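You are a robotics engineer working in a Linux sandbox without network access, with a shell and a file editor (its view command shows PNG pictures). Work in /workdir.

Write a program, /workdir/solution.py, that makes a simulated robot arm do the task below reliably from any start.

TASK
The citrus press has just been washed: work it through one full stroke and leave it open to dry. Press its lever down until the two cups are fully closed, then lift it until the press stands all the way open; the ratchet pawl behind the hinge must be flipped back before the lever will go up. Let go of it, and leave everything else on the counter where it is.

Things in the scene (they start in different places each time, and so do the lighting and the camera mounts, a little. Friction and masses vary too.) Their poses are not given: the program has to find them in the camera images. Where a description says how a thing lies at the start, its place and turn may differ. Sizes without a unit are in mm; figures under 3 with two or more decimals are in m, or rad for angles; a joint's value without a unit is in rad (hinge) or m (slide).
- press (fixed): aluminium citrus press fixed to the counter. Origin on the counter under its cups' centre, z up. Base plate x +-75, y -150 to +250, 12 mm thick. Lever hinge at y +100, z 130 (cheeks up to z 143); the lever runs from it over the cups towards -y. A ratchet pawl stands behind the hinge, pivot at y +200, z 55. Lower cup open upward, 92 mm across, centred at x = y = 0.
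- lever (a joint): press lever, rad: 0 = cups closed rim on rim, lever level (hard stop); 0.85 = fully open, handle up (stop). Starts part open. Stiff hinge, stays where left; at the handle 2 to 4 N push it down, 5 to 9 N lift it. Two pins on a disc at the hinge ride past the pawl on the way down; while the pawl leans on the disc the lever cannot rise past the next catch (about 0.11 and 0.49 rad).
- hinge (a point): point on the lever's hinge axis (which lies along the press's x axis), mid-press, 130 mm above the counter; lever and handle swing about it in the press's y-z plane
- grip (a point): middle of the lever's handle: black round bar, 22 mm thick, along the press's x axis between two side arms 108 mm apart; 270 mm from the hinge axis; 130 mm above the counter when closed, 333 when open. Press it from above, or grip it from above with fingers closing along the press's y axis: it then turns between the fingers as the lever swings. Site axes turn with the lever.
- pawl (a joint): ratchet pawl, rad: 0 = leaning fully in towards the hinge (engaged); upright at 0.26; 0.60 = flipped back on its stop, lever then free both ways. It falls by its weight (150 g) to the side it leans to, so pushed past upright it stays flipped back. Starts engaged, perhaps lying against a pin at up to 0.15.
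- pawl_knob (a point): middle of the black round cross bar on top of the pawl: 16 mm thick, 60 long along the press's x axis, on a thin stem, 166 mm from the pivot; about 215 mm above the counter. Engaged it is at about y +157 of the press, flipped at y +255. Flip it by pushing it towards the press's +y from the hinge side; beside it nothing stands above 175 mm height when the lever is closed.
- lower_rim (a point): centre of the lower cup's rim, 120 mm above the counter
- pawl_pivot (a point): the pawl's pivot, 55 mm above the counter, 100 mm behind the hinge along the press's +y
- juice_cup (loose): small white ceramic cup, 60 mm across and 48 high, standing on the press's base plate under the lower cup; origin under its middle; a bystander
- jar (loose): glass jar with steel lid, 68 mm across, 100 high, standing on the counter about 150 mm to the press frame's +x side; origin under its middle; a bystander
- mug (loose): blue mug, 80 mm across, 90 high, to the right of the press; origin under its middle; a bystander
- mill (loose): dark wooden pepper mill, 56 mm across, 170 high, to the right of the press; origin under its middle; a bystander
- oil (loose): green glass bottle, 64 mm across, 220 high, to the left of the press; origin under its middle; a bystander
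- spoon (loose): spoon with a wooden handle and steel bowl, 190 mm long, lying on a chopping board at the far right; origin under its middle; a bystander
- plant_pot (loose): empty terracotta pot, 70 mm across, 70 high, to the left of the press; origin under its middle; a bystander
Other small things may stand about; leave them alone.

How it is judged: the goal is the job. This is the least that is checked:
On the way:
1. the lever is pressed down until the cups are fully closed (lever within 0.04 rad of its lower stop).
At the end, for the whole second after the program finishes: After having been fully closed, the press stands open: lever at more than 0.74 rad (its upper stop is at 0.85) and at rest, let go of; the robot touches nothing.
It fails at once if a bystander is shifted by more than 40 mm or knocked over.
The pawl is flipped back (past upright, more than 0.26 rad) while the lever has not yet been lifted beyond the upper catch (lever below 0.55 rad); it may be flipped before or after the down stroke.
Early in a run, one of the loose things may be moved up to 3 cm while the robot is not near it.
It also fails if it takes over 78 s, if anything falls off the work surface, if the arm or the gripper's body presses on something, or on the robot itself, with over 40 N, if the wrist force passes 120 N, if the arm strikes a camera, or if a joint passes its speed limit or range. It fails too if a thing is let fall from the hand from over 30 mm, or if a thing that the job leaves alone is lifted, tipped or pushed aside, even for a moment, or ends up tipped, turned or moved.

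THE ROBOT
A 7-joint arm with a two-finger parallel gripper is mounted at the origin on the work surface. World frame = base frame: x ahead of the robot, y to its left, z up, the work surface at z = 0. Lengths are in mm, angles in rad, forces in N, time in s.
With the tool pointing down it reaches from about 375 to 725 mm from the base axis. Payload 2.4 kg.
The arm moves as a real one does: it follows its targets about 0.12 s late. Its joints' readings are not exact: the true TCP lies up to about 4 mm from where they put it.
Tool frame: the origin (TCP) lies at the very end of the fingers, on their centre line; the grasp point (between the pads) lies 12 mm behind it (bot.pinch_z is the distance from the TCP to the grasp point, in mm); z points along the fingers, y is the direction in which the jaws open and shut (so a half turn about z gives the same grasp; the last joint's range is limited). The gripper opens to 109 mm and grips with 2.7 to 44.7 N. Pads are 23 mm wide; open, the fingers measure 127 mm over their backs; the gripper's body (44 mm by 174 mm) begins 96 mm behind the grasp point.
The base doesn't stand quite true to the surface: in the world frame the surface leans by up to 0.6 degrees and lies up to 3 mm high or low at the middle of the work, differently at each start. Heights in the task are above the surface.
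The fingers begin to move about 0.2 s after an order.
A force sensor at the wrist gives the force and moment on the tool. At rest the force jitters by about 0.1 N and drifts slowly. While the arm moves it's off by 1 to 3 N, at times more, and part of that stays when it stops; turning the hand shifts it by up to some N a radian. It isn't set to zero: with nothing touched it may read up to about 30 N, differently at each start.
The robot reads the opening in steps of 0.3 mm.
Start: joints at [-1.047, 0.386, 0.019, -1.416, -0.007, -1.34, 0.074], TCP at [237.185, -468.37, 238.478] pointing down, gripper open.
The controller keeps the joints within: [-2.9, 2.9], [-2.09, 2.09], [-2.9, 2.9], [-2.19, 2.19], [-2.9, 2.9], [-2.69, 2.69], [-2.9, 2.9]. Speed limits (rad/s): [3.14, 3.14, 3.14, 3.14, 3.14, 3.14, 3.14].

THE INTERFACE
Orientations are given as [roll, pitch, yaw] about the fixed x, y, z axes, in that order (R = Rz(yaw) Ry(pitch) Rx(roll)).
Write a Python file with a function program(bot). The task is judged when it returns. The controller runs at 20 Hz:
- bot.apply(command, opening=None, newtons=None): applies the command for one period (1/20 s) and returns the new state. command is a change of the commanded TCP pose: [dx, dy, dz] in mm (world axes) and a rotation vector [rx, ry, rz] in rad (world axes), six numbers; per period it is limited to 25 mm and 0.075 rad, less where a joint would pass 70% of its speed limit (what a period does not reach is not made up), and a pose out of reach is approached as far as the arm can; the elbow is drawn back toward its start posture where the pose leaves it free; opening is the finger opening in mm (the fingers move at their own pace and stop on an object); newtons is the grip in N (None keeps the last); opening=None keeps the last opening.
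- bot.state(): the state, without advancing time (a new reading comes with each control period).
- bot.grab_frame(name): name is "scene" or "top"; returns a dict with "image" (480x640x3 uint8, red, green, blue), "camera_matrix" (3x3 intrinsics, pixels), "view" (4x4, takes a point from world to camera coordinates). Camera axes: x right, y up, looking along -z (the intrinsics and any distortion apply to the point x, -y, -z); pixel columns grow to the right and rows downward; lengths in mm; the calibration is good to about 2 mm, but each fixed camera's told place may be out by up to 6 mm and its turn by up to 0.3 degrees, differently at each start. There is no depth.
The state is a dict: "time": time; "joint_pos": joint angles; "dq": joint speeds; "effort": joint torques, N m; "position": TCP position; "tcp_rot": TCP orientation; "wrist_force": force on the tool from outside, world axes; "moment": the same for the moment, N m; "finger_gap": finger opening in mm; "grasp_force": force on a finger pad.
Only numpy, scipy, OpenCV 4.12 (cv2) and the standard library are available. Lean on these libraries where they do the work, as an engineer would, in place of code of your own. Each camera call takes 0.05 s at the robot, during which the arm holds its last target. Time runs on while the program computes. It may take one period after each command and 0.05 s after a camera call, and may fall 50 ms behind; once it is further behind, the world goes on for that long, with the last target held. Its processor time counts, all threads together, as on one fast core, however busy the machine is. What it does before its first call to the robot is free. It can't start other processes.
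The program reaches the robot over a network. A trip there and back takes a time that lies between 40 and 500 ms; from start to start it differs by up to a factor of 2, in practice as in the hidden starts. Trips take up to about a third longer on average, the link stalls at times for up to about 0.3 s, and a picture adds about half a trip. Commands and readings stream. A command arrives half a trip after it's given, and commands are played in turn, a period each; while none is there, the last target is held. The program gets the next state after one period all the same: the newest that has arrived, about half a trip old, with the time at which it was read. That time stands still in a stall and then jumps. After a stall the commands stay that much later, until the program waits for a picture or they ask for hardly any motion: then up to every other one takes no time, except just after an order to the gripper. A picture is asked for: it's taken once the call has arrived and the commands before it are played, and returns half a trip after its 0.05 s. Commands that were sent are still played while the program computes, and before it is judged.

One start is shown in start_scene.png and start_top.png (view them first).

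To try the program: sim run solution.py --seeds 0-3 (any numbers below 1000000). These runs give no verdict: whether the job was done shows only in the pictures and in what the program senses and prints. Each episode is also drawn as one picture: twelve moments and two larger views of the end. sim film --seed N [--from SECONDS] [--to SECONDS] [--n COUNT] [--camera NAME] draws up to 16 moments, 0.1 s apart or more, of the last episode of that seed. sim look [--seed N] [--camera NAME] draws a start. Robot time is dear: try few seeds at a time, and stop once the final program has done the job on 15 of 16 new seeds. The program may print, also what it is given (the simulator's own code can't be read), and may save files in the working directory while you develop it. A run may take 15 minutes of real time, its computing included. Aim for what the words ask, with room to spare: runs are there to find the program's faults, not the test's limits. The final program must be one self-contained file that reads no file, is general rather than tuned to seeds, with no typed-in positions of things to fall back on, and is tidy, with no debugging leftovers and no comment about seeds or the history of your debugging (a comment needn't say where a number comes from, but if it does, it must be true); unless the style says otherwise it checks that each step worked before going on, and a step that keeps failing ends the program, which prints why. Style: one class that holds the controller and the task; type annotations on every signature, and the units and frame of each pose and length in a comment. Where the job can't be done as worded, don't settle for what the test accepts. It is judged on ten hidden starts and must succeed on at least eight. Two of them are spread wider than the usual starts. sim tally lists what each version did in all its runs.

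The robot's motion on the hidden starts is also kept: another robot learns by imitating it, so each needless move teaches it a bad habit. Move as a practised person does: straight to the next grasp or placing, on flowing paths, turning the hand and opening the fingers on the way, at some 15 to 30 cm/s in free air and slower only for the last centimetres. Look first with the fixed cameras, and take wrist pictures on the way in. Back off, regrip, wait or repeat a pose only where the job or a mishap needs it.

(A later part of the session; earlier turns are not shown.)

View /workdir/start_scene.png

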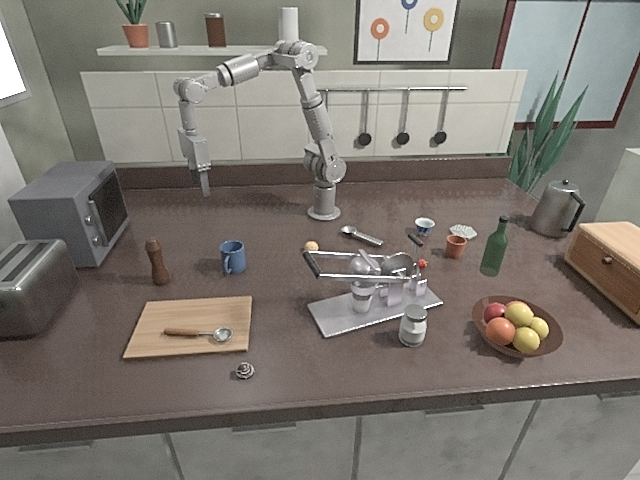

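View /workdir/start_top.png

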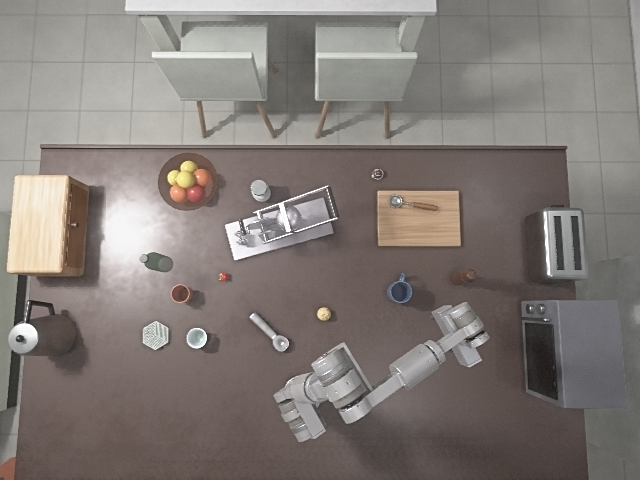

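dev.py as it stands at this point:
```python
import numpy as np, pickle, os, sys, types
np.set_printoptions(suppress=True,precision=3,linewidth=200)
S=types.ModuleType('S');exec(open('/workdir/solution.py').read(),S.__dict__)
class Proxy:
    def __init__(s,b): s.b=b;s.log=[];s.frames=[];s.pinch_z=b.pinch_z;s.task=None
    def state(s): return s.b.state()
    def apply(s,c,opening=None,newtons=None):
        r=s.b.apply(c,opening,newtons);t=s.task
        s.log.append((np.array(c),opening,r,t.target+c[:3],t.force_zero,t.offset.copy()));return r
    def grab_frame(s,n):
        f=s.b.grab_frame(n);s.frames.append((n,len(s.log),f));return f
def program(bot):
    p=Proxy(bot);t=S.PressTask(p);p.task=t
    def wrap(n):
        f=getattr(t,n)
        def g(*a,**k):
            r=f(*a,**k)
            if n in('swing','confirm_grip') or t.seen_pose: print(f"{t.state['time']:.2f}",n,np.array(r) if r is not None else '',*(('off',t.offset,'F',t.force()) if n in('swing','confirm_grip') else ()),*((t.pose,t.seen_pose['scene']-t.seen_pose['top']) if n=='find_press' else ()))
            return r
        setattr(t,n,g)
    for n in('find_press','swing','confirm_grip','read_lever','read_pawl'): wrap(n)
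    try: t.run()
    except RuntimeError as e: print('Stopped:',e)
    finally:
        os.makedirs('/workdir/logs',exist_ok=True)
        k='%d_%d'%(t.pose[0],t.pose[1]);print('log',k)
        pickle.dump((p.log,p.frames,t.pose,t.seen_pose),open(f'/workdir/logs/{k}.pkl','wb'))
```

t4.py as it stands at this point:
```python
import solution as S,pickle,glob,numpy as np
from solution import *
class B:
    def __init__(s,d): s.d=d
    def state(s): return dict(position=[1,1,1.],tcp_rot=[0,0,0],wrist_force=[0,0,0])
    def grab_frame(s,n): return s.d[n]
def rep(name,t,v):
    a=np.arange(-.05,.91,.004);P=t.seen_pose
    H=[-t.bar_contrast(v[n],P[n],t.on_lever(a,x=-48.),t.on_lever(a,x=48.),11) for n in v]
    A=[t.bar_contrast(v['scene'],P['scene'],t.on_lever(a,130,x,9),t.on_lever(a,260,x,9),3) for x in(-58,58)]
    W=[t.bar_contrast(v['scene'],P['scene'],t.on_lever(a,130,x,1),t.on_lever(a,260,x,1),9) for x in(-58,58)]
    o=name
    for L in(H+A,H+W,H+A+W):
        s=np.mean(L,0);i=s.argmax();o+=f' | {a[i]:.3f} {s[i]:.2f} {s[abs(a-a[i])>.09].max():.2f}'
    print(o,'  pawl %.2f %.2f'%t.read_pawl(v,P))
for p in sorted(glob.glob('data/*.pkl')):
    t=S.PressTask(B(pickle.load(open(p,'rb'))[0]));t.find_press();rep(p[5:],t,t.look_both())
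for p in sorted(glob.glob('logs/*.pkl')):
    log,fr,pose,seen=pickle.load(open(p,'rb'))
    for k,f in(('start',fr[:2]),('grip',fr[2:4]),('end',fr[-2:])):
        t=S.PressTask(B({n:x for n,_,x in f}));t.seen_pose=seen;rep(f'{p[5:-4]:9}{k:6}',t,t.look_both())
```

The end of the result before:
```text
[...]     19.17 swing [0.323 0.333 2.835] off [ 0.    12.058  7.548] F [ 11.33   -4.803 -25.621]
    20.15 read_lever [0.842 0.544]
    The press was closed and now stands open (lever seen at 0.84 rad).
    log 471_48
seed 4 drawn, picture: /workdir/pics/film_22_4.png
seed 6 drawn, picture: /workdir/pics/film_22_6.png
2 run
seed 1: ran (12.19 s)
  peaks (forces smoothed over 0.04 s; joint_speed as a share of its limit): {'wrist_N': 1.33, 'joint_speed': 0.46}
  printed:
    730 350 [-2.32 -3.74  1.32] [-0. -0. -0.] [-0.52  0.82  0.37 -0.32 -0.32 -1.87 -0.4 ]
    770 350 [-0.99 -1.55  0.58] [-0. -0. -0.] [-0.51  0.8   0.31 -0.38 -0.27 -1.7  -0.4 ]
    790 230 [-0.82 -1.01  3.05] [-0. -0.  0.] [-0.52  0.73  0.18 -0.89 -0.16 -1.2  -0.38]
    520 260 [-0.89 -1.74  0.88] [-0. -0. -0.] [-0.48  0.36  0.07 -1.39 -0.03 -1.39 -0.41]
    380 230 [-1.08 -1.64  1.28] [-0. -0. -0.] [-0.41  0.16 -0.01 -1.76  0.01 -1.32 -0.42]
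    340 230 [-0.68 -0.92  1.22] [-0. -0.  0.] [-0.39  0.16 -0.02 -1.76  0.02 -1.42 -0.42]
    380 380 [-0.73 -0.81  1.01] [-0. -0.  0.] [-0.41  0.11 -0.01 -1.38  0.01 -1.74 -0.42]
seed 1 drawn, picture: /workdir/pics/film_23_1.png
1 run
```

```bash
cd /workdir; cat solution.py; awk 'length>100{print FNR": "length}' solution.py
```

```text
"""Work a citrus press through one stroke and leave it open.

The press is found by fitting its base plate in both fixed cameras. The fingertips then push the
lever down onto its stop and sweep on through the pawl's knob; the hand comes back, grips the
handle and lifts it to the upper stop.

Lengths are in mm, angles in rad, forces in N, times in s. "World" is the robot's base frame.
"Press" is the frame under the cups' centre: x along the hinge, y from handle to pawl, z up.
A press pose is (x, y, yaw) of that frame in the world.
"""
from __future__ import annotations

from typing import Any, Callable

import cv2
import numpy as np
from numpy.typing import ArrayLike, NDArray
from scipy.interpolate import BSpline
from scipy.ndimage import map_coordinates, maximum_filter
from scipy.optimize import least_squares
from scipy.spatial.transform import Rotation

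Array = NDArray[np.float64]
Waypoint = tuple[ArrayLike, float]  # TCP position (mm, press) and the speed allowed there (mm/s)
View = dict[str, Any]  # log brightness, world-to-pixel matrix and focal length (px) of a picture

# The press (mm, press frame; joint values in rad).
PLATE_HALF = np.array([75.0, 200.0])
PLATE_CENTRE_Y = 50.0
PLATE_EDGE_Z = 10.0
HINGE = np.array([0.0, 100.0, 130.0])
LEVER_LENGTH = 270.0
LEVER_OPEN = 0.85
HANDLE_RADIUS = 11.0
SIDE_ARM_X = 58.0
SIDE_ARM_TOP = 9.0  # from the lever's centre plane to a side arm's shiny upper face
PAWL_PIVOT = np.array([0.0, 200.0, 55.0])
PAWL_LENGTH = 166.0
PAWL_UPRIGHT = 0.26
PAWL_BACK = 0.60
KNOB_RADIUS = 8.0

# The search for the plate.
CAMERAS = ("scene", "top")
SEARCH_X = (200.0, 950.0)  # mm, world: the counter in front of the arm
SEARCH_Y = (-600.0, 600.0)  # mm, world
SEARCH_CELL = 7.0  # mm
SEARCH_YAWS = np.radians(np.arange(-90.0, 90.0, 4.0))
MIN_MATCH = 0.25  # least match at which a reading of the lever is believed
SCENE_WEIGHT = np.array([0.35, 0.55, 0.25])  # share of the oblique camera in x, y and yaw

# The hand.
PUSH_GAP = 17.0  # mm: narrower than the handle, which nests between the fingertips
PUSH_HEIGHT = 7.0  # mm from the handle's axis up to the TCP when it is nested
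PUSH_FORCE = 44.0  # keeps the handle from wedging the fingers apart
CLEAR_GAP = 60.0  # mm
WIDE_GAP = 105.0  # mm: for a handle whose place has not been confirmed by touch
GRIP_DEPTH = 24.0  # mm from the handle's axis down to the TCP
GRIP_FORCE = 25.0
ROLL = 6.5  # mm per rad of lever: how far the handle is expected to roll along the fingers
TRAVEL_Z = 230.0  # mm, press: TCP height for passing over the closed press
SWEEP_Z = 204.0  # mm, press: TCP height below the knob's axis and above the ratchet disc
SWEEP_END_Y = 206.0  # mm, press: TCP place at which the pawl is well past upright
UPRIGHT_REACH = (410.0, 680.0)  # mm from the base axis; outside this band the tool leans
LEAN_PER_MM = 0.003
UP = np.array([0.0, 0.0, 1.0])

# Motion.
PERIOD = 0.05
FREE_SPEED = 280.0  # mm/s
STROKE_SPEED = 160.0  # mm/s
SWEEP_SPEED = 120.0  # mm/s
CONTACT_SPEED = 90.0  # mm/s
ACCELERATION = 700.0  # mm/s^2
FEEL_RANGE = 0.04  # rad of lever before a stop that are travelled slowly
# Feeling for a stop: speed (mm/s), travel beyond its expected place (rad), force that tells it (N).
FEEL_LOWER = (22.0, 0.06, 10.0)
FEEL_UPPER = (30.0, 0.12, 16.0)
BLOCKED_FORCE = 35.0
ATTEMPTS = 3


class PressTask:
    """Controller and task."""

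    def __init__(self, bot: Any) -> None:
        self.bot = bot
        self.kernels = [self.plate_kernel(yaw) for yaw in SEARCH_YAWS]
        self.state: dict[str, Any] = bot.state()
        self.target: Array = np.array(self.state["position"])  # commanded TCP, mm, world
        self.turn = Rotation.from_euler("xyz", self.state["tcp_rot"])  # commanded, world
        self.yaw = float(self.state["tcp_rot"][2])  # commanded, world
        self.speed = 0.0  # commanded, mm/s
        self.force_zero: Array = np.array(self.state["wrist_force"])  # N, world
        self.pose: Array = np.zeros(3)  # press pose
        self.seen_pose: dict[str, Array] = {}  # press pose by each camera's own calibration
        self.offset: Array = np.zeros(3)  # correction found by touch, mm, press
        self.was_closed = False
        self.pawl_back = False

    # ------------------------------------------------------------------ geometry

    @staticmethod
    def to_world(pose: Array, points: ArrayLike) -> Array:
        """Points (mm, press) in the world (mm), for the given press pose."""
        matrix = Rotation.from_euler("z", pose[2]).as_matrix()
        return np.asarray(points, float) @ matrix.T + [pose[0], pose[1], 0.0]

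    @staticmethod
    def on_lever(angle: ArrayLike, along: float = LEVER_LENGTH, x: float = 0.0,
                 above: float = 0.0) -> Array:
        """A point of the lever (mm, press) at each lever angle; by default the handle's middle."""
        cos, sin = np.cos(angle), np.sin(angle)
        return HINGE + np.stack([np.full_like(cos, x), above * sin - along * cos,
                                 above * cos + along * sin], axis=-1)

    @staticmethod
    def on_knob(angle: ArrayLike, x: float) -> Array:
        """A point on the knob's axis (mm, press) at each pawl angle."""
        lean = np.asarray(angle) - PAWL_UPRIGHT
        return PAWL_PIVOT + np.stack([np.full_like(lean, x), PAWL_LENGTH * np.sin(lean),
                                      PAWL_LENGTH * np.cos(lean)], axis=-1)

    # ------------------------------------------------------------------ vision

    def look(self, camera: str) -> View:
        """Take a picture."""
        frame = self.bot.grab_frame(camera)
        grey = cv2.cvtColor(frame["image"], cv2.COLOR_RGB2GRAY).astype(np.float32)
        return {"brightness": np.log(cv2.GaussianBlur(grey, (0, 0), 0.6) + 10.0),
                "matrix": frame["camera_matrix"] @ np.diag([1.0, -1.0, -1.0]) @ frame["view"][:3],
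                "focal": frame["camera_matrix"][0, 0]}

    def look_both(self) -> dict[str, View]:
        """Take a picture with each camera."""
        return {name: self.look(name) for name in CAMERAS}

    @staticmethod
    def project(view: View, points: Array) -> Array:
        """Pixels (column, row) of points (mm, world)."""
        rays = points @ view["matrix"][:, :3].T + view["matrix"][:, 3]
        return rays[..., :2] / rays[..., 2:]

    @staticmethod
    def sample(view: View, pixels: Array) -> Array:
        """Log brightness at pixels (column, row)."""
        return map_coordinates(view["brightness"], [pixels[..., 1], pixels[..., 0]], order=1,
                               mode="nearest")

    @staticmethod
    def normals(directions: Array) -> Array:
        """Unit vectors square to directions in a picture."""
        return directions[:, ::-1] * [-1.0, 1.0] / np.linalg.norm(directions, axis=1)[:, None]

    @staticmethod
    def plate_kernel(yaw: float) -> NDArray[np.float32]:
        """Template of the plate's outline on the search grid: bright inside, dark outside."""
        reach = int(np.linalg.norm(PLATE_HALF) / SEARCH_CELL) + 3
        x, y = np.meshgrid(*[np.arange(-reach, reach + 1) * SEARCH_CELL] * 2)
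        outside = np.maximum(np.abs(np.cos(yaw) * x + np.sin(yaw) * y) - PLATE_HALF[0],
                             np.abs(np.cos(yaw) * y - np.sin(yaw) * x) - PLATE_HALF[1])
        kernel = -outside * np.exp(-0.5 * (outside / 9.0) ** 2)
        return (kernel / np.abs(kernel).sum()).astype(np.float32)

    def search_plate(self, views: list[View]) -> list[Array]:
        """Rough press pose in each view, up to a half turn about the plate's centre."""
        x, y = np.meshgrid(np.arange(*SEARCH_X, SEARCH_CELL), np.arange(*SEARCH_Y, SEARCH_CELL))
        grid = np.stack([x, y, np.full_like(x, PLATE_EDGE_Z)], axis=-1)
        scores = []
        for view in views:
            flat = self.sample(view, self.project(view, grid))
            detail = cv2.GaussianBlur(flat, (0, 0), 0.7) - cv2.GaussianBlur(flat, (0, 0), 2.5)
            detail = np.tanh(detail / 0.08)
            scores.append(np.array([cv2.filter2D(detail, -1, kernel, borderType=cv2.BORDER_CONSTANT)
                                    for kernel in self.kernels]))
        slack = 2  # cells by which a camera may differ from the common place
        joint = sum(maximum_filter(score, (1, 2 * slack + 1, 2 * slack + 1)) for score in scores)
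        turn, row, column = np.unravel_index(joint.argmax(), joint.shape)
        near = np.s_[max(row - slack, 0):row + slack + 1, max(column - slack, 0):column + slack + 1]
        yaw = SEARCH_YAWS[turn]
        centres = [grid[near].reshape(-1, 3)[score[turn][near].argmax()] for score in scores]
        return [np.array([cx + PLATE_CENTRE_Y * np.sin(yaw), cy - PLATE_CENTRE_Y * np.cos(yaw), yaw])
                for cx, cy, _ in centres]

    def fit_plate(self, view: View, pose: Array) -> tuple[Array, float]:
        """Refine a press pose on the plate's edges; also give the share of the outline found."""
        corners = np.array([[-1, -1], [1, -1], [1, 1], [-1, 1]]) * PLATE_HALF + [0, PLATE_CENTRE_Y]
        corners = np.c_[corners, np.full(4, PLATE_EDGE_Z)]  # mm, press
        sides = [np.linspace(a, b, int(np.linalg.norm(b - a) / 8.0))[1:-1]
                 for a, b in zip(corners, np.roll(corners, -1, axis=0))]
        outline = np.vstack(sides)
        ahead = np.vstack([side + side[1] - side[0] for side in sides])
        fit = np.r_[pose, 0.0]  # the last entry is how far the bright plate blooms, px
        for reach, loss in ((5.0, "soft_l1"), (3.0, "cauchy"), (2.0, "cauchy")):
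            pixels = self.project(view, self.to_world(fit, outline))
            outward = self.normals(self.project(view, self.to_world(fit, ahead)) - pixels)
            probes = pixels + np.arange(-reach, reach, 0.2)[:, None, None] * outward
            fall = (self.sample(view, probes - 0.7 * outward)
                    - self.sample(view, probes + 0.7 * outward))
            edges = probes[fall.argmax(axis=0), np.arange(len(outline))]
            clear = fall.max(axis=0) > 0.12
            if clear.mean() < 0.25:
                return pose, 0.0

            def misfit(trial: Array) -> Array:
                """Distance of the model's outline from the edges, px."""
                gap = self.project(view, self.to_world(trial, outline)) - edges
                return (gap * outward).sum(axis=1)[clear] + trial[3]

            result = least_squares(misfit, fit, loss=loss, f_scale=0.4, x_scale=[4, 4, 0.02, 1],
                                   ftol=1e-4)
            fit = result.x
        return fit[:3], float((np.abs(result.fun) < 1.0).sum() / len(outline))

    def bar_contrast(self, view: View, pose: Array, starts: Array, ends: Array,
                     radius: float) -> Array:
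        """How much brighter (+1) or darker (-1) than its flanks each bar (mm, press) looks."""
        starts, ends = self.to_world(pose, starts), self.to_world(pose, ends)
        first, last = self.project(view, starts), self.project(view, ends)
        across = self.normals(last - first)
        depth = (starts + ends) / 2 @ view["matrix"][2, :3] + view["matrix"][2, 3]
        half = (radius * view["focal"] / depth)[:, None] * across
        axis = np.linspace(first, last, 16)
        core = np.mean([self.sample(view, axis + k * half) for k in (-0.55, 0.0, 0.55)], axis=0)
        flanks = np.array([self.sample(view, axis + k * (half + 1.3 * across)) for k in (-1, 1)])
        return np.tanh((core - flanks) / 0.4).mean(axis=(0, 1))

    def read_lever(self, views: dict[str, View], poses: dict[str, Array]) -> tuple[float, float]:
        """The lever's angle from its black handle and shiny side arms, and the match (to 1)."""
        angles = np.arange(-0.05, LEVER_OPEN + 0.06, 0.004)
        scores = [-self.bar_contrast(view, poses[name], self.on_lever(angles, x=-48.0),
                                     self.on_lever(angles, x=48.0), HANDLE_RADIUS)
                  for name, view in views.items()]
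        scores += [self.bar_contrast(views["scene"], poses["scene"],
                                     self.on_lever(angles, 130.0, x, SIDE_ARM_TOP),
                                     self.on_lever(angles, 260.0, x, SIDE_ARM_TOP), 3.0)
                   for x in (-SIDE_ARM_X, SIDE_ARM_X)]
        score = np.mean(scores, axis=0)
        return float(angles[score.argmax()]), float(score.max())

    def read_pawl(self, views: dict[str, View], poses: dict[str, Array]) -> tuple[float, float]:
        """The pawl's angle from its black knob, and the match (to 1)."""
        angles = np.arange(-0.05, PAWL_BACK + 0.06, 0.01)
        score = np.mean([-self.bar_contrast(view, poses[name], self.on_knob(angles, -27.0),
                                            self.on_knob(angles, 27.0), KNOB_RADIUS)
                         for name, view in views.items()], axis=0)
        return float(angles[score.argmax()]), float(score.max())

    def find_press(self) -> float:
        """Set the press pose from both cameras and return the lever's angle."""
        for _ in range(ATTEMPTS):
            views = self.look_both()
            rough = self.search_plate(list(views.values()))
            fits = [self.fit_plate(view, pose) for view, pose in zip(views.values(), rough)]
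            one_way = {name: pose for name, (pose, _) in zip(CAMERAS, fits)}
            other_way = {name: np.r_[self.to_world(pose, [0, 2 * PLATE_CENTRE_Y, 0])[:2],
                                     pose[2] + np.pi] for name, pose in one_way.items()}
            poses = max(one_way, other_way, key=lambda way: self.read_lever(views, way)[1]
                        + self.read_pawl(views, way)[1])
            angle, match = self.read_lever(views, poses)
            difference = poses["scene"] - poses["top"]
            if (min(found for _, found in fits) > 0.35 and match > MIN_MATCH
                    and np.linalg.norm(difference[:2]) < 40.0):
                self.seen_pose = poses
                self.pose = poses["top"] + SCENE_WEIGHT * difference
                return angle
        raise RuntimeError("the press was not found in the pictures")

    # ------------------------------------------------------------------ motion

    def in_press(self, point: Array) -> Array:
        """A TCP position (mm, world) in the press frame (mm), as corrected by touch."""
        local = Rotation.from_euler("z", -self.pose[2]).apply(point - np.r_[self.pose[:2], 0.0])
        return local - self.offset

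    def tcp(self) -> Array:
        """The measured TCP position (mm, press)."""
        return self.in_press(self.state["position"])

    def force(self) -> Array:
        """Force on the hand (N, press) since the sensor was last zeroed."""
        return Rotation.from_euler("z", -self.pose[2]).apply(
            self.state["wrist_force"] - self.force_zero)

    def zero_force(self) -> None:
        """Take the present reading as the force with nothing touched."""
        self.force_zero = np.array(self.state["wrist_force"])

    def step(self, point: Array, opening: float | None = None,
             newtons: float | None = None) -> None:
        """One period: command the TCP to a point (mm, press), and the fingers (mm, N).

        The tool points down, but leans where that keeps the wrist within the arm's reach.
        """
        shift = self.to_world(self.pose, point + self.offset) - self.target
        shift *= 24.0 / max(np.linalg.norm(shift), 24.0)
        self.target = self.target + shift
        radius = np.linalg.norm(self.target[:2])
        lean = LEAN_PER_MM * (radius - np.clip(radius, *UPRIGHT_REACH))
        turn = (Rotation.from_rotvec(lean * np.cross(self.target, UP) / radius)
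                * Rotation.from_euler("xyz", [np.pi, 0.0, self.yaw]))
        spin = (turn * self.turn.inv()).as_rotvec()
        spin *= 0.07 / max(np.linalg.norm(spin), 0.07)
        self.turn = Rotation.from_rotvec(spin) * self.turn
        self.state = self.bot.apply(np.r_[shift, spin], opening, newtons)

    def plan(self, waypoints: list[Waypoint], end_speed: float) -> Array:
        """TCP positions (mm, press), one a period, on a curve that rounds off the waypoints."""
        control = np.array([np.r_[self.in_press(self.target), max(self.speed, waypoints[0][1])]]
                           + [np.r_[point, speed] for point, speed in waypoints])
        degree = min(2, len(control) - 1)
        knots = np.pad(np.linspace(0.0, 1.0, len(control) - degree + 1), degree, mode="edge")
        curve = BSpline(knots, control, degree)(np.linspace(0.0, 1.0, 300))
        points, speeds = curve[:, :3], curve[:, 3]
        lengths = np.maximum(np.linalg.norm(np.diff(points, axis=0), axis=1), 1e-6)
        headings = np.diff(points, axis=0) / lengths[:, None]
        curvature = np.linalg.norm(np.diff(headings, axis=0), axis=1) / lengths[1:]
        squared = np.minimum(speeds ** 2, ACCELERATION / np.pad(curvature + 1e-9, 1, mode="edge"))
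        squared[0], squared[-1] = self.speed ** 2, end_speed ** 2
        gain = 2.0 * ACCELERATION * np.r_[0.0, np.cumsum(lengths)]
        squared = np.minimum.accumulate(squared - gain) + gain
        squared = np.minimum.accumulate((squared + gain)[::-1])[::-1] - gain
        speeds = np.sqrt(np.maximum(squared, 1e-6))
        times = np.r_[0.0, np.cumsum(2.0 * lengths / (speeds[1:] + speeds[:-1]))]
        ticks = np.linspace(0.0, times[-1], max(round(times[-1] / PERIOD), 1) + 1)[1:]
        return np.column_stack([np.interp(ticks, times, column) for column in points.T])

    def move(self, waypoints: list[Waypoint], end_speed: float = 0.0, opening: float | None = None,
             newtons: float | None = None, until: Callable[[], bool] | None = None) -> bool:
        """Follow a planned curve; True if `until` cut it short.

        On the way the fingers take their opening (mm) and the jaws line up with the press's y.
        """
        path = self.plan(waypoints, end_speed)
        aligned = (self.pose[2] + np.pi / 2) % np.pi - np.pi / 2
        ease = np.sin(np.linspace(0.0, np.pi / 2, len(path) + 1)[1:]) ** 2
        for point, yaw in zip(path, self.yaw + ease * (aligned - self.yaw)):
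            self.yaw = yaw
            self.step(point, opening, newtons)
            if until is not None and until():
                self.speed = 0.0
                return True
        self.speed = end_speed
        return False

    def wait(self, done: Callable[[], bool], limit: float) -> bool:
        """Stand still until `done`, for `limit` seconds at most."""
        for _ in range(round(limit / PERIOD)):
            if done():
                return True
            self.step(self.in_press(self.target))
        return done()

    def blocked(self) -> bool:
        """Whether the hand has run into something."""
        return bool(np.linalg.norm(self.force()) > BLOCKED_FORCE)

    def holding(self) -> bool:
        """Whether the handle is clamped between the pads."""
        return (abs(self.state["finger_gap"] - 2 * HANDLE_RADIUS) < 4.0
                and self.state["grasp_force"] > 0.6 * GRIP_FORCE)

    # ------------------------------------------------------------------ task

    def push_point(self, angle: float) -> Array:
        """TCP position (mm, press) with the fingertips on top of the handle at a lever angle."""
        return self.on_lever(angle) + [0.0, ROLL * angle, PUSH_HEIGHT]

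    def swing(self, start: float, stop: float, gripped: bool) -> Array:
        """Swing the lever onto one of its stops; give the stop's offset from the model (mm, press).

        The handle rolls against the fingers as it turns; the path makes up for part of that.
        """
        sense = 1.0 if stop > 0.0 else -1.0
        feel_speed, overtravel, threshold = FEEL_UPPER if stop > 0.0 else FEEL_LOWER
        heading = sense * np.array([0.0, np.sin(stop), np.cos(stop)])  # press

        def hand(angle: float) -> Array:
            """TCP position (mm, press) at a lever angle."""
            if gripped:
                return self.on_lever(angle) + (ROLL * (angle - start) - GRIP_DEPTH) * UP
            return self.push_point(angle)

        def arc(first: float, last: float, speed: float) -> list[Waypoint]:
            """Waypoints between two lever angles."""
            angles = np.linspace(first, last, int(abs(last - first) / 0.05) + 2)[1:]
            return [(hand(angle), speed) for angle in angles]

        def at_stop() -> bool:
            """Whether the lever resists more than its hinge does."""
            return bool(-self.force() @ heading > threshold)

        near = stop - sense * FEEL_RANGE
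        lead_in = [] if gripped else [(hand(start), CONTACT_SPEED)]
        if self.move(lead_in + arc(start, near, STROKE_SPEED), feel_speed, until=self.blocked):
            raise RuntimeError("the lever jammed on the way")
        self.move(arc(near, stop + sense * overtravel, feel_speed), until=at_stop)
        if not self.wait(at_stop, 0.8):
            raise RuntimeError("the lever's stop was not felt")
        error = self.tcp() - hand(stop)
        if abs(error @ heading) > 14.0:
            raise RuntimeError("the lever stopped in the wrong place")
        return error

    def push_closed(self, angle: float) -> None:
        """Press the lever down with the fingertips, and correct the model by where it stops."""
        touch = self.push_point(angle)  # mm, press
        self.move([(touch + 110.0 * UP, FREE_SPEED), (touch + 22.0 * UP, CONTACT_SPEED)],
                  CONTACT_SPEED, PUSH_GAP, PUSH_FORCE)
        self.zero_force()
        self.offset += self.swing(angle, 0.0, gripped=False) * [0.0, 1.0, 1.0]

    def flip_pawl(self) -> None:
        """Sweep over the closed cups and push the knob back with the outside of a finger."""
        x, y, _ = self.in_press(self.target)
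        self.move([([x, y, TRAVEL_Z], FREE_SPEED),
                   ([0.0, 30.0, TRAVEL_Z], FREE_SPEED),
                   ([0.0, 85.0, SWEEP_Z], FREE_SPEED),
                   ([0.0, 115.0, SWEEP_Z], SWEEP_SPEED)], SWEEP_SPEED, PUSH_GAP)
        if self.move([([0.0, SWEEP_END_Y, SWEEP_Z], SWEEP_SPEED)], until=self.blocked):
            raise RuntimeError("the pawl would not give way")

    def reach_handle(self, angle: float, opening: float) -> None:
        """Bring the fingers, open by `opening` mm, down around the handle and order them shut."""
        grip = self.on_lever(angle) - GRIP_DEPTH * UP  # mm, press
        here = self.in_press(self.target)
        height = max(grip[2] + 90.0, TRAVEL_Z)
        self.move([(np.r_[0.75 * here[:2] + 0.25 * grip[:2], height], FREE_SPEED),
                   (np.r_[grip[:2], height], FREE_SPEED),
                   (grip + 55.0 * UP, STROKE_SPEED)], STROKE_SPEED, opening)
        self.zero_force()
        if self.move([(grip, STROKE_SPEED)], until=self.blocked):
            raise RuntimeError("the fingers landed on the lever")
        self.step(grip, 0.0, GRIP_FORCE)

    def confirm_grip(self, angle: float) -> None:
        """Wait for the grip, which draws the yielding wrist onto the handle, and follow it."""
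        if not self.wait(self.holding, 1.5):
            raise RuntimeError("the handle is not between the fingers")
        self.offset[1] += self.tcp()[1] - self.on_lever(angle)[1]

    def let_go(self) -> None:
        """Take the strain off the lever, open the fingers and rise clear of the handle."""
        here = self.tcp()
        self.step(here, CLEAR_GAP)
        if not self.wait(lambda: self.state["finger_gap"] > 2 * HANDLE_RADIUS + 4.0, 1.5):
            raise RuntimeError("the fingers did not open")
        self.move([(here + 65.0 * UP, FREE_SPEED)])

    def note_pawl(self, views: dict[str, View]) -> None:
        """Record which way the pawl leans in the pictures."""
        self.pawl_back = self.read_pawl(views, self.seen_pose)[0] > PAWL_UPRIGHT

    def work_press(self, angle: float, first_try: bool) -> None:
        """Do what is left of the stroke, from the given lever angle up to the upper stop."""
        if not self.was_closed or (not self.pawl_back and angle > 0.1):
            if first_try:
                self.push_closed(angle)
            else:
                self.reach_handle(angle, WIDE_GAP)
                self.confirm_grip(angle)
                self.swing(angle, 0.0, gripped=True)
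                self.let_go()
            self.was_closed, angle = True, 0.0
        if not self.pawl_back:
            self.flip_pawl()
        self.reach_handle(angle, CLEAR_GAP)
        self.note_pawl(self.look_both())  # while the fingers shut
        self.confirm_grip(angle)
        if not self.pawl_back:
            raise RuntimeError("the pawl is not seen flipped back")
        self.swing(angle, LEVER_OPEN, gripped=True)
        if not self.holding():
            raise RuntimeError("the handle slipped from the fingers")

    def run(self) -> None:
        """Work the press; after a mishap let go, look again and carry on from there."""
        angle = self.find_press()
        for attempt in range(ATTEMPTS):
            fault = ""
            try:
                self.work_press(angle, first_try=attempt == 0)
            except RuntimeError as error:
                fault = str(error)
            self.let_go()
            views = self.look_both()
            angle, match = self.read_lever(views, self.seen_pose)
            if match < MIN_MATCH:
                raise RuntimeError(f"{fault or 'both stops were felt'}, but the lever can't be seen")
            if not fault and angle > LEVER_OPEN - 0.08:
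                print(f"The press was closed and now stands open (lever seen at {angle:.2f} rad).")
                return
            print(f"Attempt {attempt + 1}: {fault or 'the lever is not seen open'}.")
            self.note_pawl(views)
        raise RuntimeError(f"the stroke failed {ATTEMPTS} times")


def program(bot: Any) -> None:
    """Entry point."""
    try:
        PressTask(bot).run()
    except RuntimeError as error:
        print(f"Stopped: {error}")
182: 101
489: 101
```

```bash
cd /workdir; python3 - <<'E'
s=open('solution.py').read()
def rep(a,b):
    global s
    assert s.count(a)==1,a
    s=s.replace(a,b)
rep('''        return [np.array([cx + PLATE_CENTRE_Y * np.sin(yaw), cy - PLATE_CENTRE_Y * np.cos(yaw), yaw])
                for cx, cy, _ in centres]
''','''        to_origin = PLATE_CENTRE_Y * np.array([np.sin(yaw), -np.cos(yaw)])  # mm, world
        return [np.r_[centre[:2] + to_origin, yaw] for centre in centres]
''')
rep("but the lever can't be seen","but the lever is unclear")
rep("LEAN_PER_MM = 0.003","LEAN_PER_MM = 0.003  # rad")
rep("        points, speeds = curve[:, :3], curve[:, 3]\n","        points, speeds = curve[:, :3], curve[:, 3]  # mm, press; mm/s\n")
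rep("        squared = np.minimum(speeds ** 2,","        # Limit the speed in bends, then on speeding up and on slowing down.\n        squared = np.minimum(speeds ** 2,")
rep("        x, y, _ = self.in_press(self.target)\n","        x, y, _ = self.in_press(self.target)  # mm, press\n")
rep("        here = self.in_press(self.target)\n","        here = self.in_press(self.target)  # mm, press\n")
rep("        here = self.tcp()\n","        here = self.tcp()  # mm, press\n")
rep("max(grip[2] + 90.0, TRAVEL_Z)\n","max(grip[2] + 90.0, TRAVEL_Z)  # mm, press\n")
rep("- self.target\n        shift *=","- self.target  # mm, world\n        shift *=")
rep("PLATE_EDGE_Z)], axis=-1)\n","PLATE_EDGE_Z)], axis=-1)  # mm, world\n")
rep("error = self.tcp() - hand(stop)\n","error = self.tcp() - hand(stop)  # mm, press\n")
rep('''        """Set the press pose from both cameras and return the lever's angle."""
''','''        """Set the press pose from both cameras and return the lever's angle.

        The plate looks the same after a half turn; the handle and the knob tell which way it lies.
        """
''')
open('solution.py','w').write(s)
E
mkdir -p lk; for i in $(seq 100 135); do for c in scene top; do p=$(sim look --seed $i --camera $c | awk '/picture/{print $2}'); cp $p lk/${c}_$i.png; done; done
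python3 - <<'E'
import cv2,numpy as np
for c,sl in(('scene',np.s_[180:360,240:520]),('top',np.s_[130:310,140:420])):
    t=[cv2.putText(cv2.imread(f'lk/{c}_{i}.png')[sl].copy(),str(i),(3,14),0,.5,(0,255,255)) for i in range(100,136)]
    cv2.imwrite(f'pics/c_{c}.png',np.vstack([np.hstack(t[i:i+6]) for i in range(0,36,6)]))
E
```

View /workdir/pics/c_scene.png

View /workdir/pics/c_top.png

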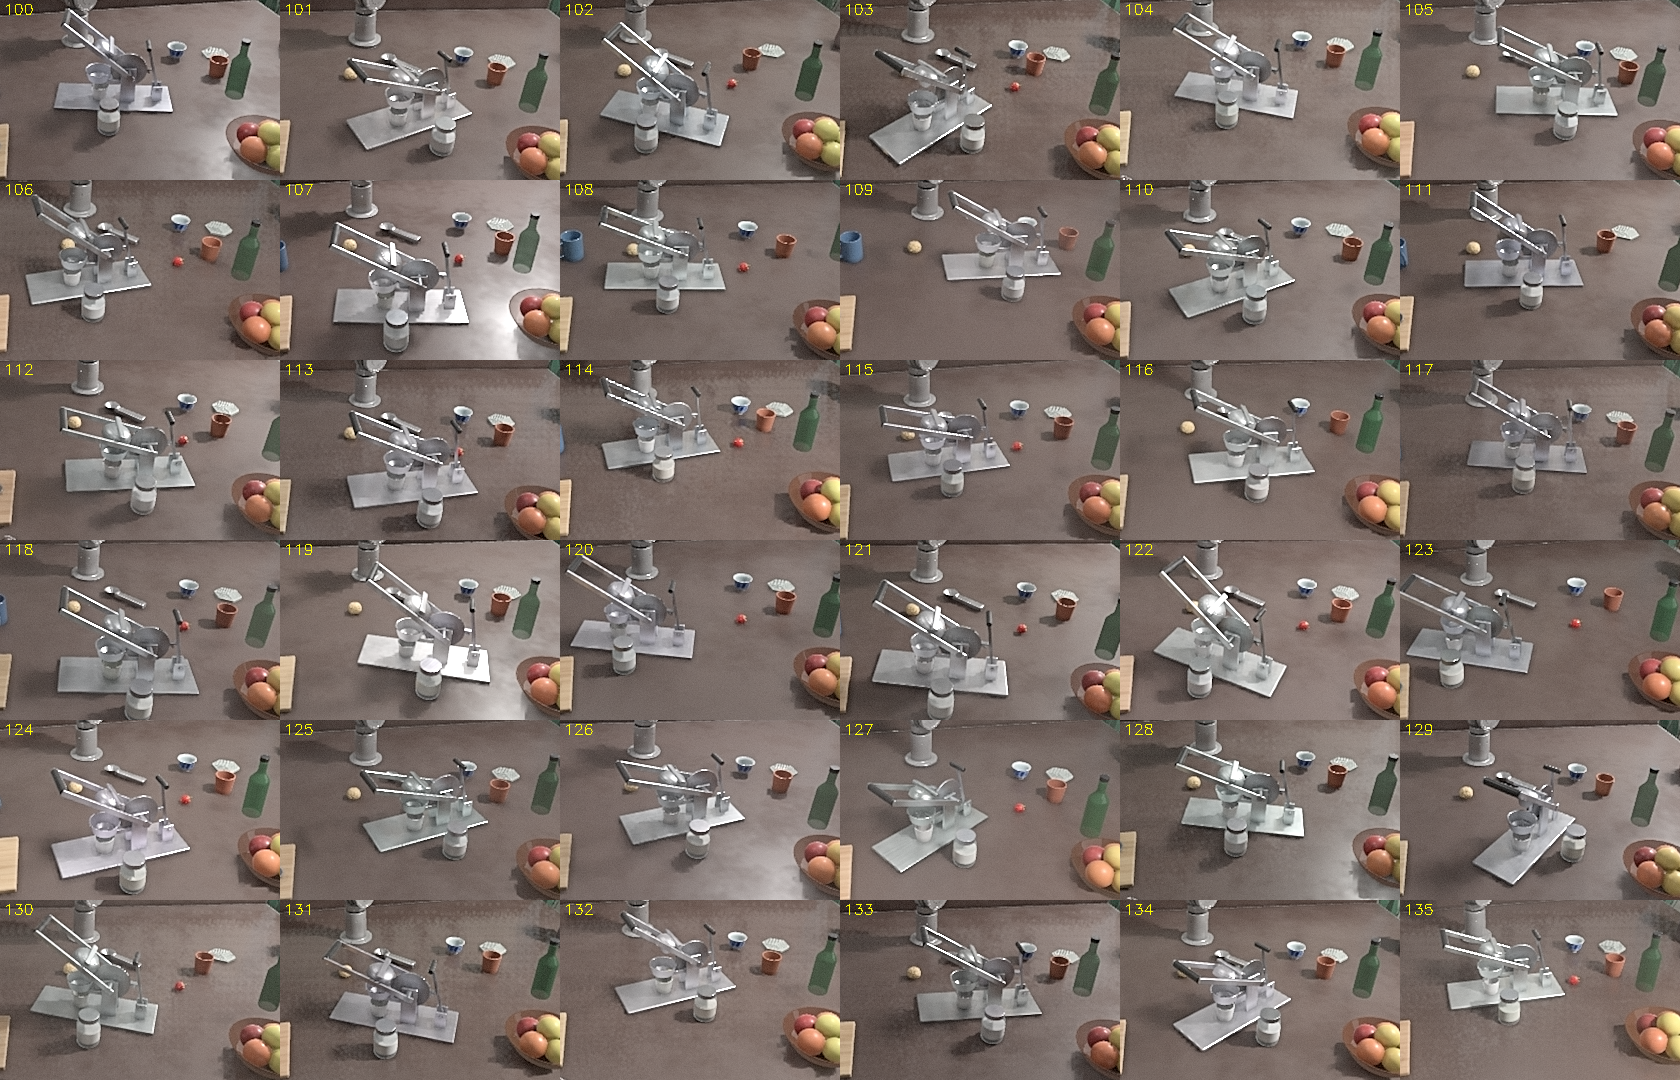

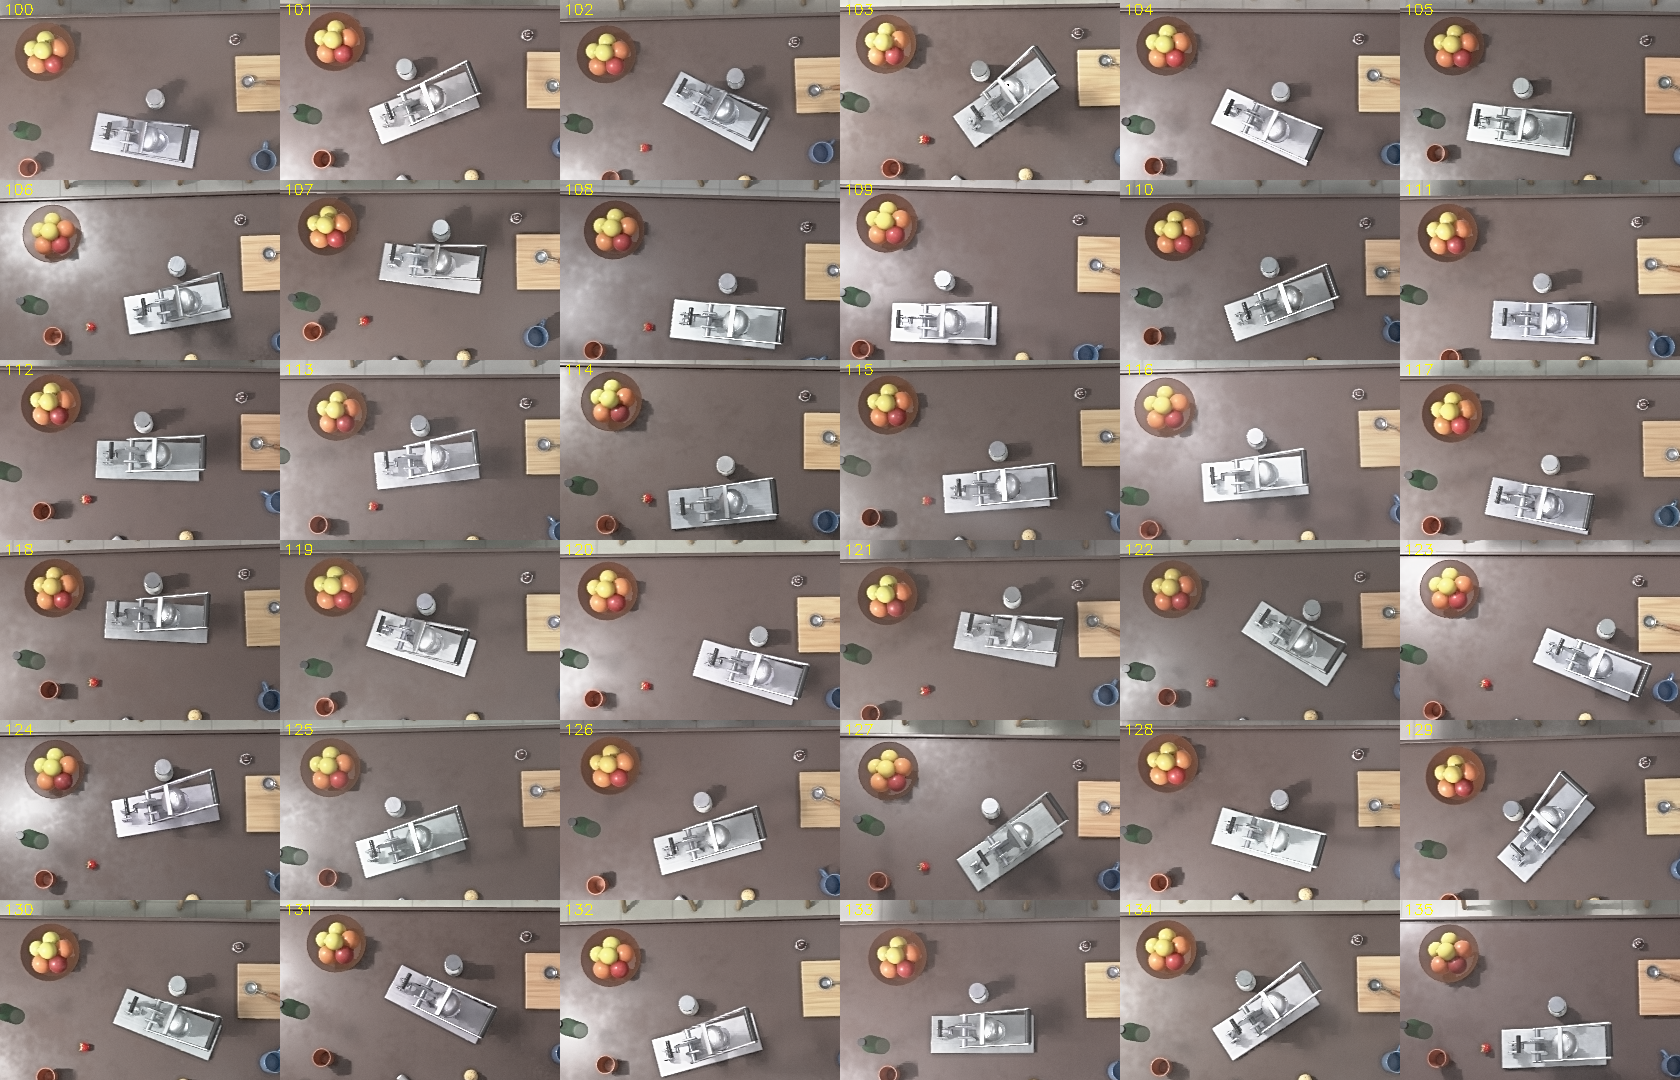

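```bash
cd /workdir; rm logs/*; sim run dev.py --seeds 122,123,127,129; python3 t4.py | tail -12
```

```text
seed 122: ran (14.9 s, 0.05 s of it while the program computed)
  peaks (forces smoothed over 0.04 s; joint_speed as a share of its limit): {'wrist_N': 35.84, 'joint_speed': 0.19}
  printed:
    0.00 find_press 0.6460000000000006 [554.682 -64.287  -0.598] [15.712  2.604  0.005]
    4.66 swing [ 0.466 -0.421  0.981] off [0. 0. 0.] F [-0.473  3.788 12.747]
    9.41 read_pawl [0.59  0.456]
    10.07 confirm_grip  off [0.    1.218 0.981] F [ 1.351 -0.767 -1.651]
    12.32 swing [-2.027  0.832 -1.155] off [0.    1.218 0.981] F [  2.851   2.696 -30.76 ]
    13.27 read_lever [0.85  0.483]
    The press was closed and now stands open (lever seen at 0.85 rad).
    log 554_-64
seed 123: ran (14.27 s, 0.07 s of it while the program computed)
  peaks (forces smoothed over 0.04 s; joint_speed as a share of its limit): {'wrist_N': 32.24, 'joint_speed': 0.23}
  printed:
    0.00 find_press 0.3660000000000004 [ 495.383 -129.742   -0.389] [-10.837  -3.598   0.003]
    3.54 swing [-0.38  -4.078  3.944] off [0. 0. 0.] F [-1.428 -2.967 12.406]
    8.29 read_pawl [0.57  0.531]
    8.88 confirm_grip  off [ 0.    -7.993  3.944] F [-0.465 -1.364 -0.217]
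    11.53 swing [1.263 0.249 5.62 ] off [ 0.    -7.993  3.944] F [  6.539 -10.478 -15.787]
    12.53 read_lever [0.826 0.324]
    The press was closed and now stands open (lever seen at 0.83 rad).
    log 495_-129
seed 127: ran (15.26 s, 0.05 s of it while the program computed)
  peaks (forces smoothed over 0.04 s; joint_speed as a share of its limit): {'wrist_N': 26.73, 'joint_speed': 0.23}
  printed:
    0.00 find_press 0.42600000000000043 [549.203 -63.79    0.609] [-12.045  -1.669   0.005]
    4.69 swing [-5.698 -4.108 -2.319] off [0. 0. 0.] F [-2.669 -3.068 11.657]
    9.44 read_pawl [0.6   0.636]
    10.03 confirm_grip  off [ 0.    -4.414 -2.319] F [ 1.085 -0.524  0.626]
    12.62 swing [-4.265  1.323  4.815] off [ 0.    -4.414 -2.319] F [  7.054 -13.294 -13.844]
    13.57 read_lever [0.858 0.236]
    Stopped: both stops were felt, but the lever is unclear
    log 549_-63
seed 129: ran (16.35 s, 0.05 s of it while the program computed)
  peaks (forces smoothed over 0.04 s; joint_speed as a share of its limit): {'wrist_N': 25.91, 'joint_speed': 0.65}
  printed:
    0.00 find_press 0.6260000000000006 [612.341  63.47    0.803] [ 5.451 -6.292  0.   ]
    5.36 swing [-1.047  3.08   7.642] off [0. 0. 0.] F [ 0.743  2.096 10.428]
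    10.16 read_pawl [0.53  0.855]
    10.72 confirm_grip  off [ 0.    -7.53   7.642] F [ 11.033 -22.353  -4.813]
    13.57 swing [-5.645  4.281  8.168] off [ 0.    -7.53   7.642] F [  4.074 -13.072 -12.714]
    14.57 read_lever [0.85  0.519]
    The press was closed and now stands open (lever seen at 0.85 rad).
    log 612_63
seed 122 drawn, picture: /workdir/pics/film_27_122.png
seed 123 drawn, picture: /workdir/pics/film_27_123.png
seed 127 drawn, picture: /workdir/pics/film_27_127.png
seed 129 drawn, picture: /workdir/pics/film_27_129.png
4 run
495_-129 start  | 0.366 0.38 0.20 | 0.386 0.32 0.18 | 0.370 0.46 0.12   pawl -0.03 0.49
495_-129 grip   | -0.006 0.36 0.07 | 0.010 0.36 0.09 | -0.002 0.43 0.07   pawl 0.57 0.53
495_-129 end    | 0.826 0.32 0.12 | 0.886 0.24 0.15 | 0.838 0.45 0.12   pawl 0.57 0.47
549_-63  start  | 0.426 0.46 0.18 | 0.434 0.58 0.16 | 0.426 0.46 0.17   pawl 0.00 0.77
549_-63  grip   | -0.010 0.53 0.10 | -0.002 0.37 0.09 | -0.006 0.49 0.08   pawl 0.60 0.64
549_-63  end    | 0.858 0.24 0.09 | 0.834 0.19 0.09 | 0.006 0.09 0.08   pawl 0.61 0.63
554_-64  start  | 0.646 0.50 0.15 | 0.658 0.41 0.16 | 0.654 0.56 0.11   pawl 0.05 0.55
554_-64  grip   | -0.002 0.49 0.08 | 0.006 0.31 0.10 | 0.002 0.44 0.07   pawl 0.59 0.46
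554_-64  end    | 0.850 0.48 0.10 | 0.854 0.33 0.11 | 0.854 0.51 0.08   pawl 0.59 0.46
612_63   start  | 0.626 0.50 0.18 | 0.642 0.25 0.24 | 0.642 0.32 0.15   pawl 0.05 0.87
612_63   grip   | -0.002 0.48 0.17 | -0.002 0.32 0.12 | -0.002 0.42 0.07   pawl 0.53 0.86
612_63   end    | 0.850 0.52 0.11 | 0.850 0.33 0.16 | 0.850 0.32 0.13   pawl 0.53 0.86
```

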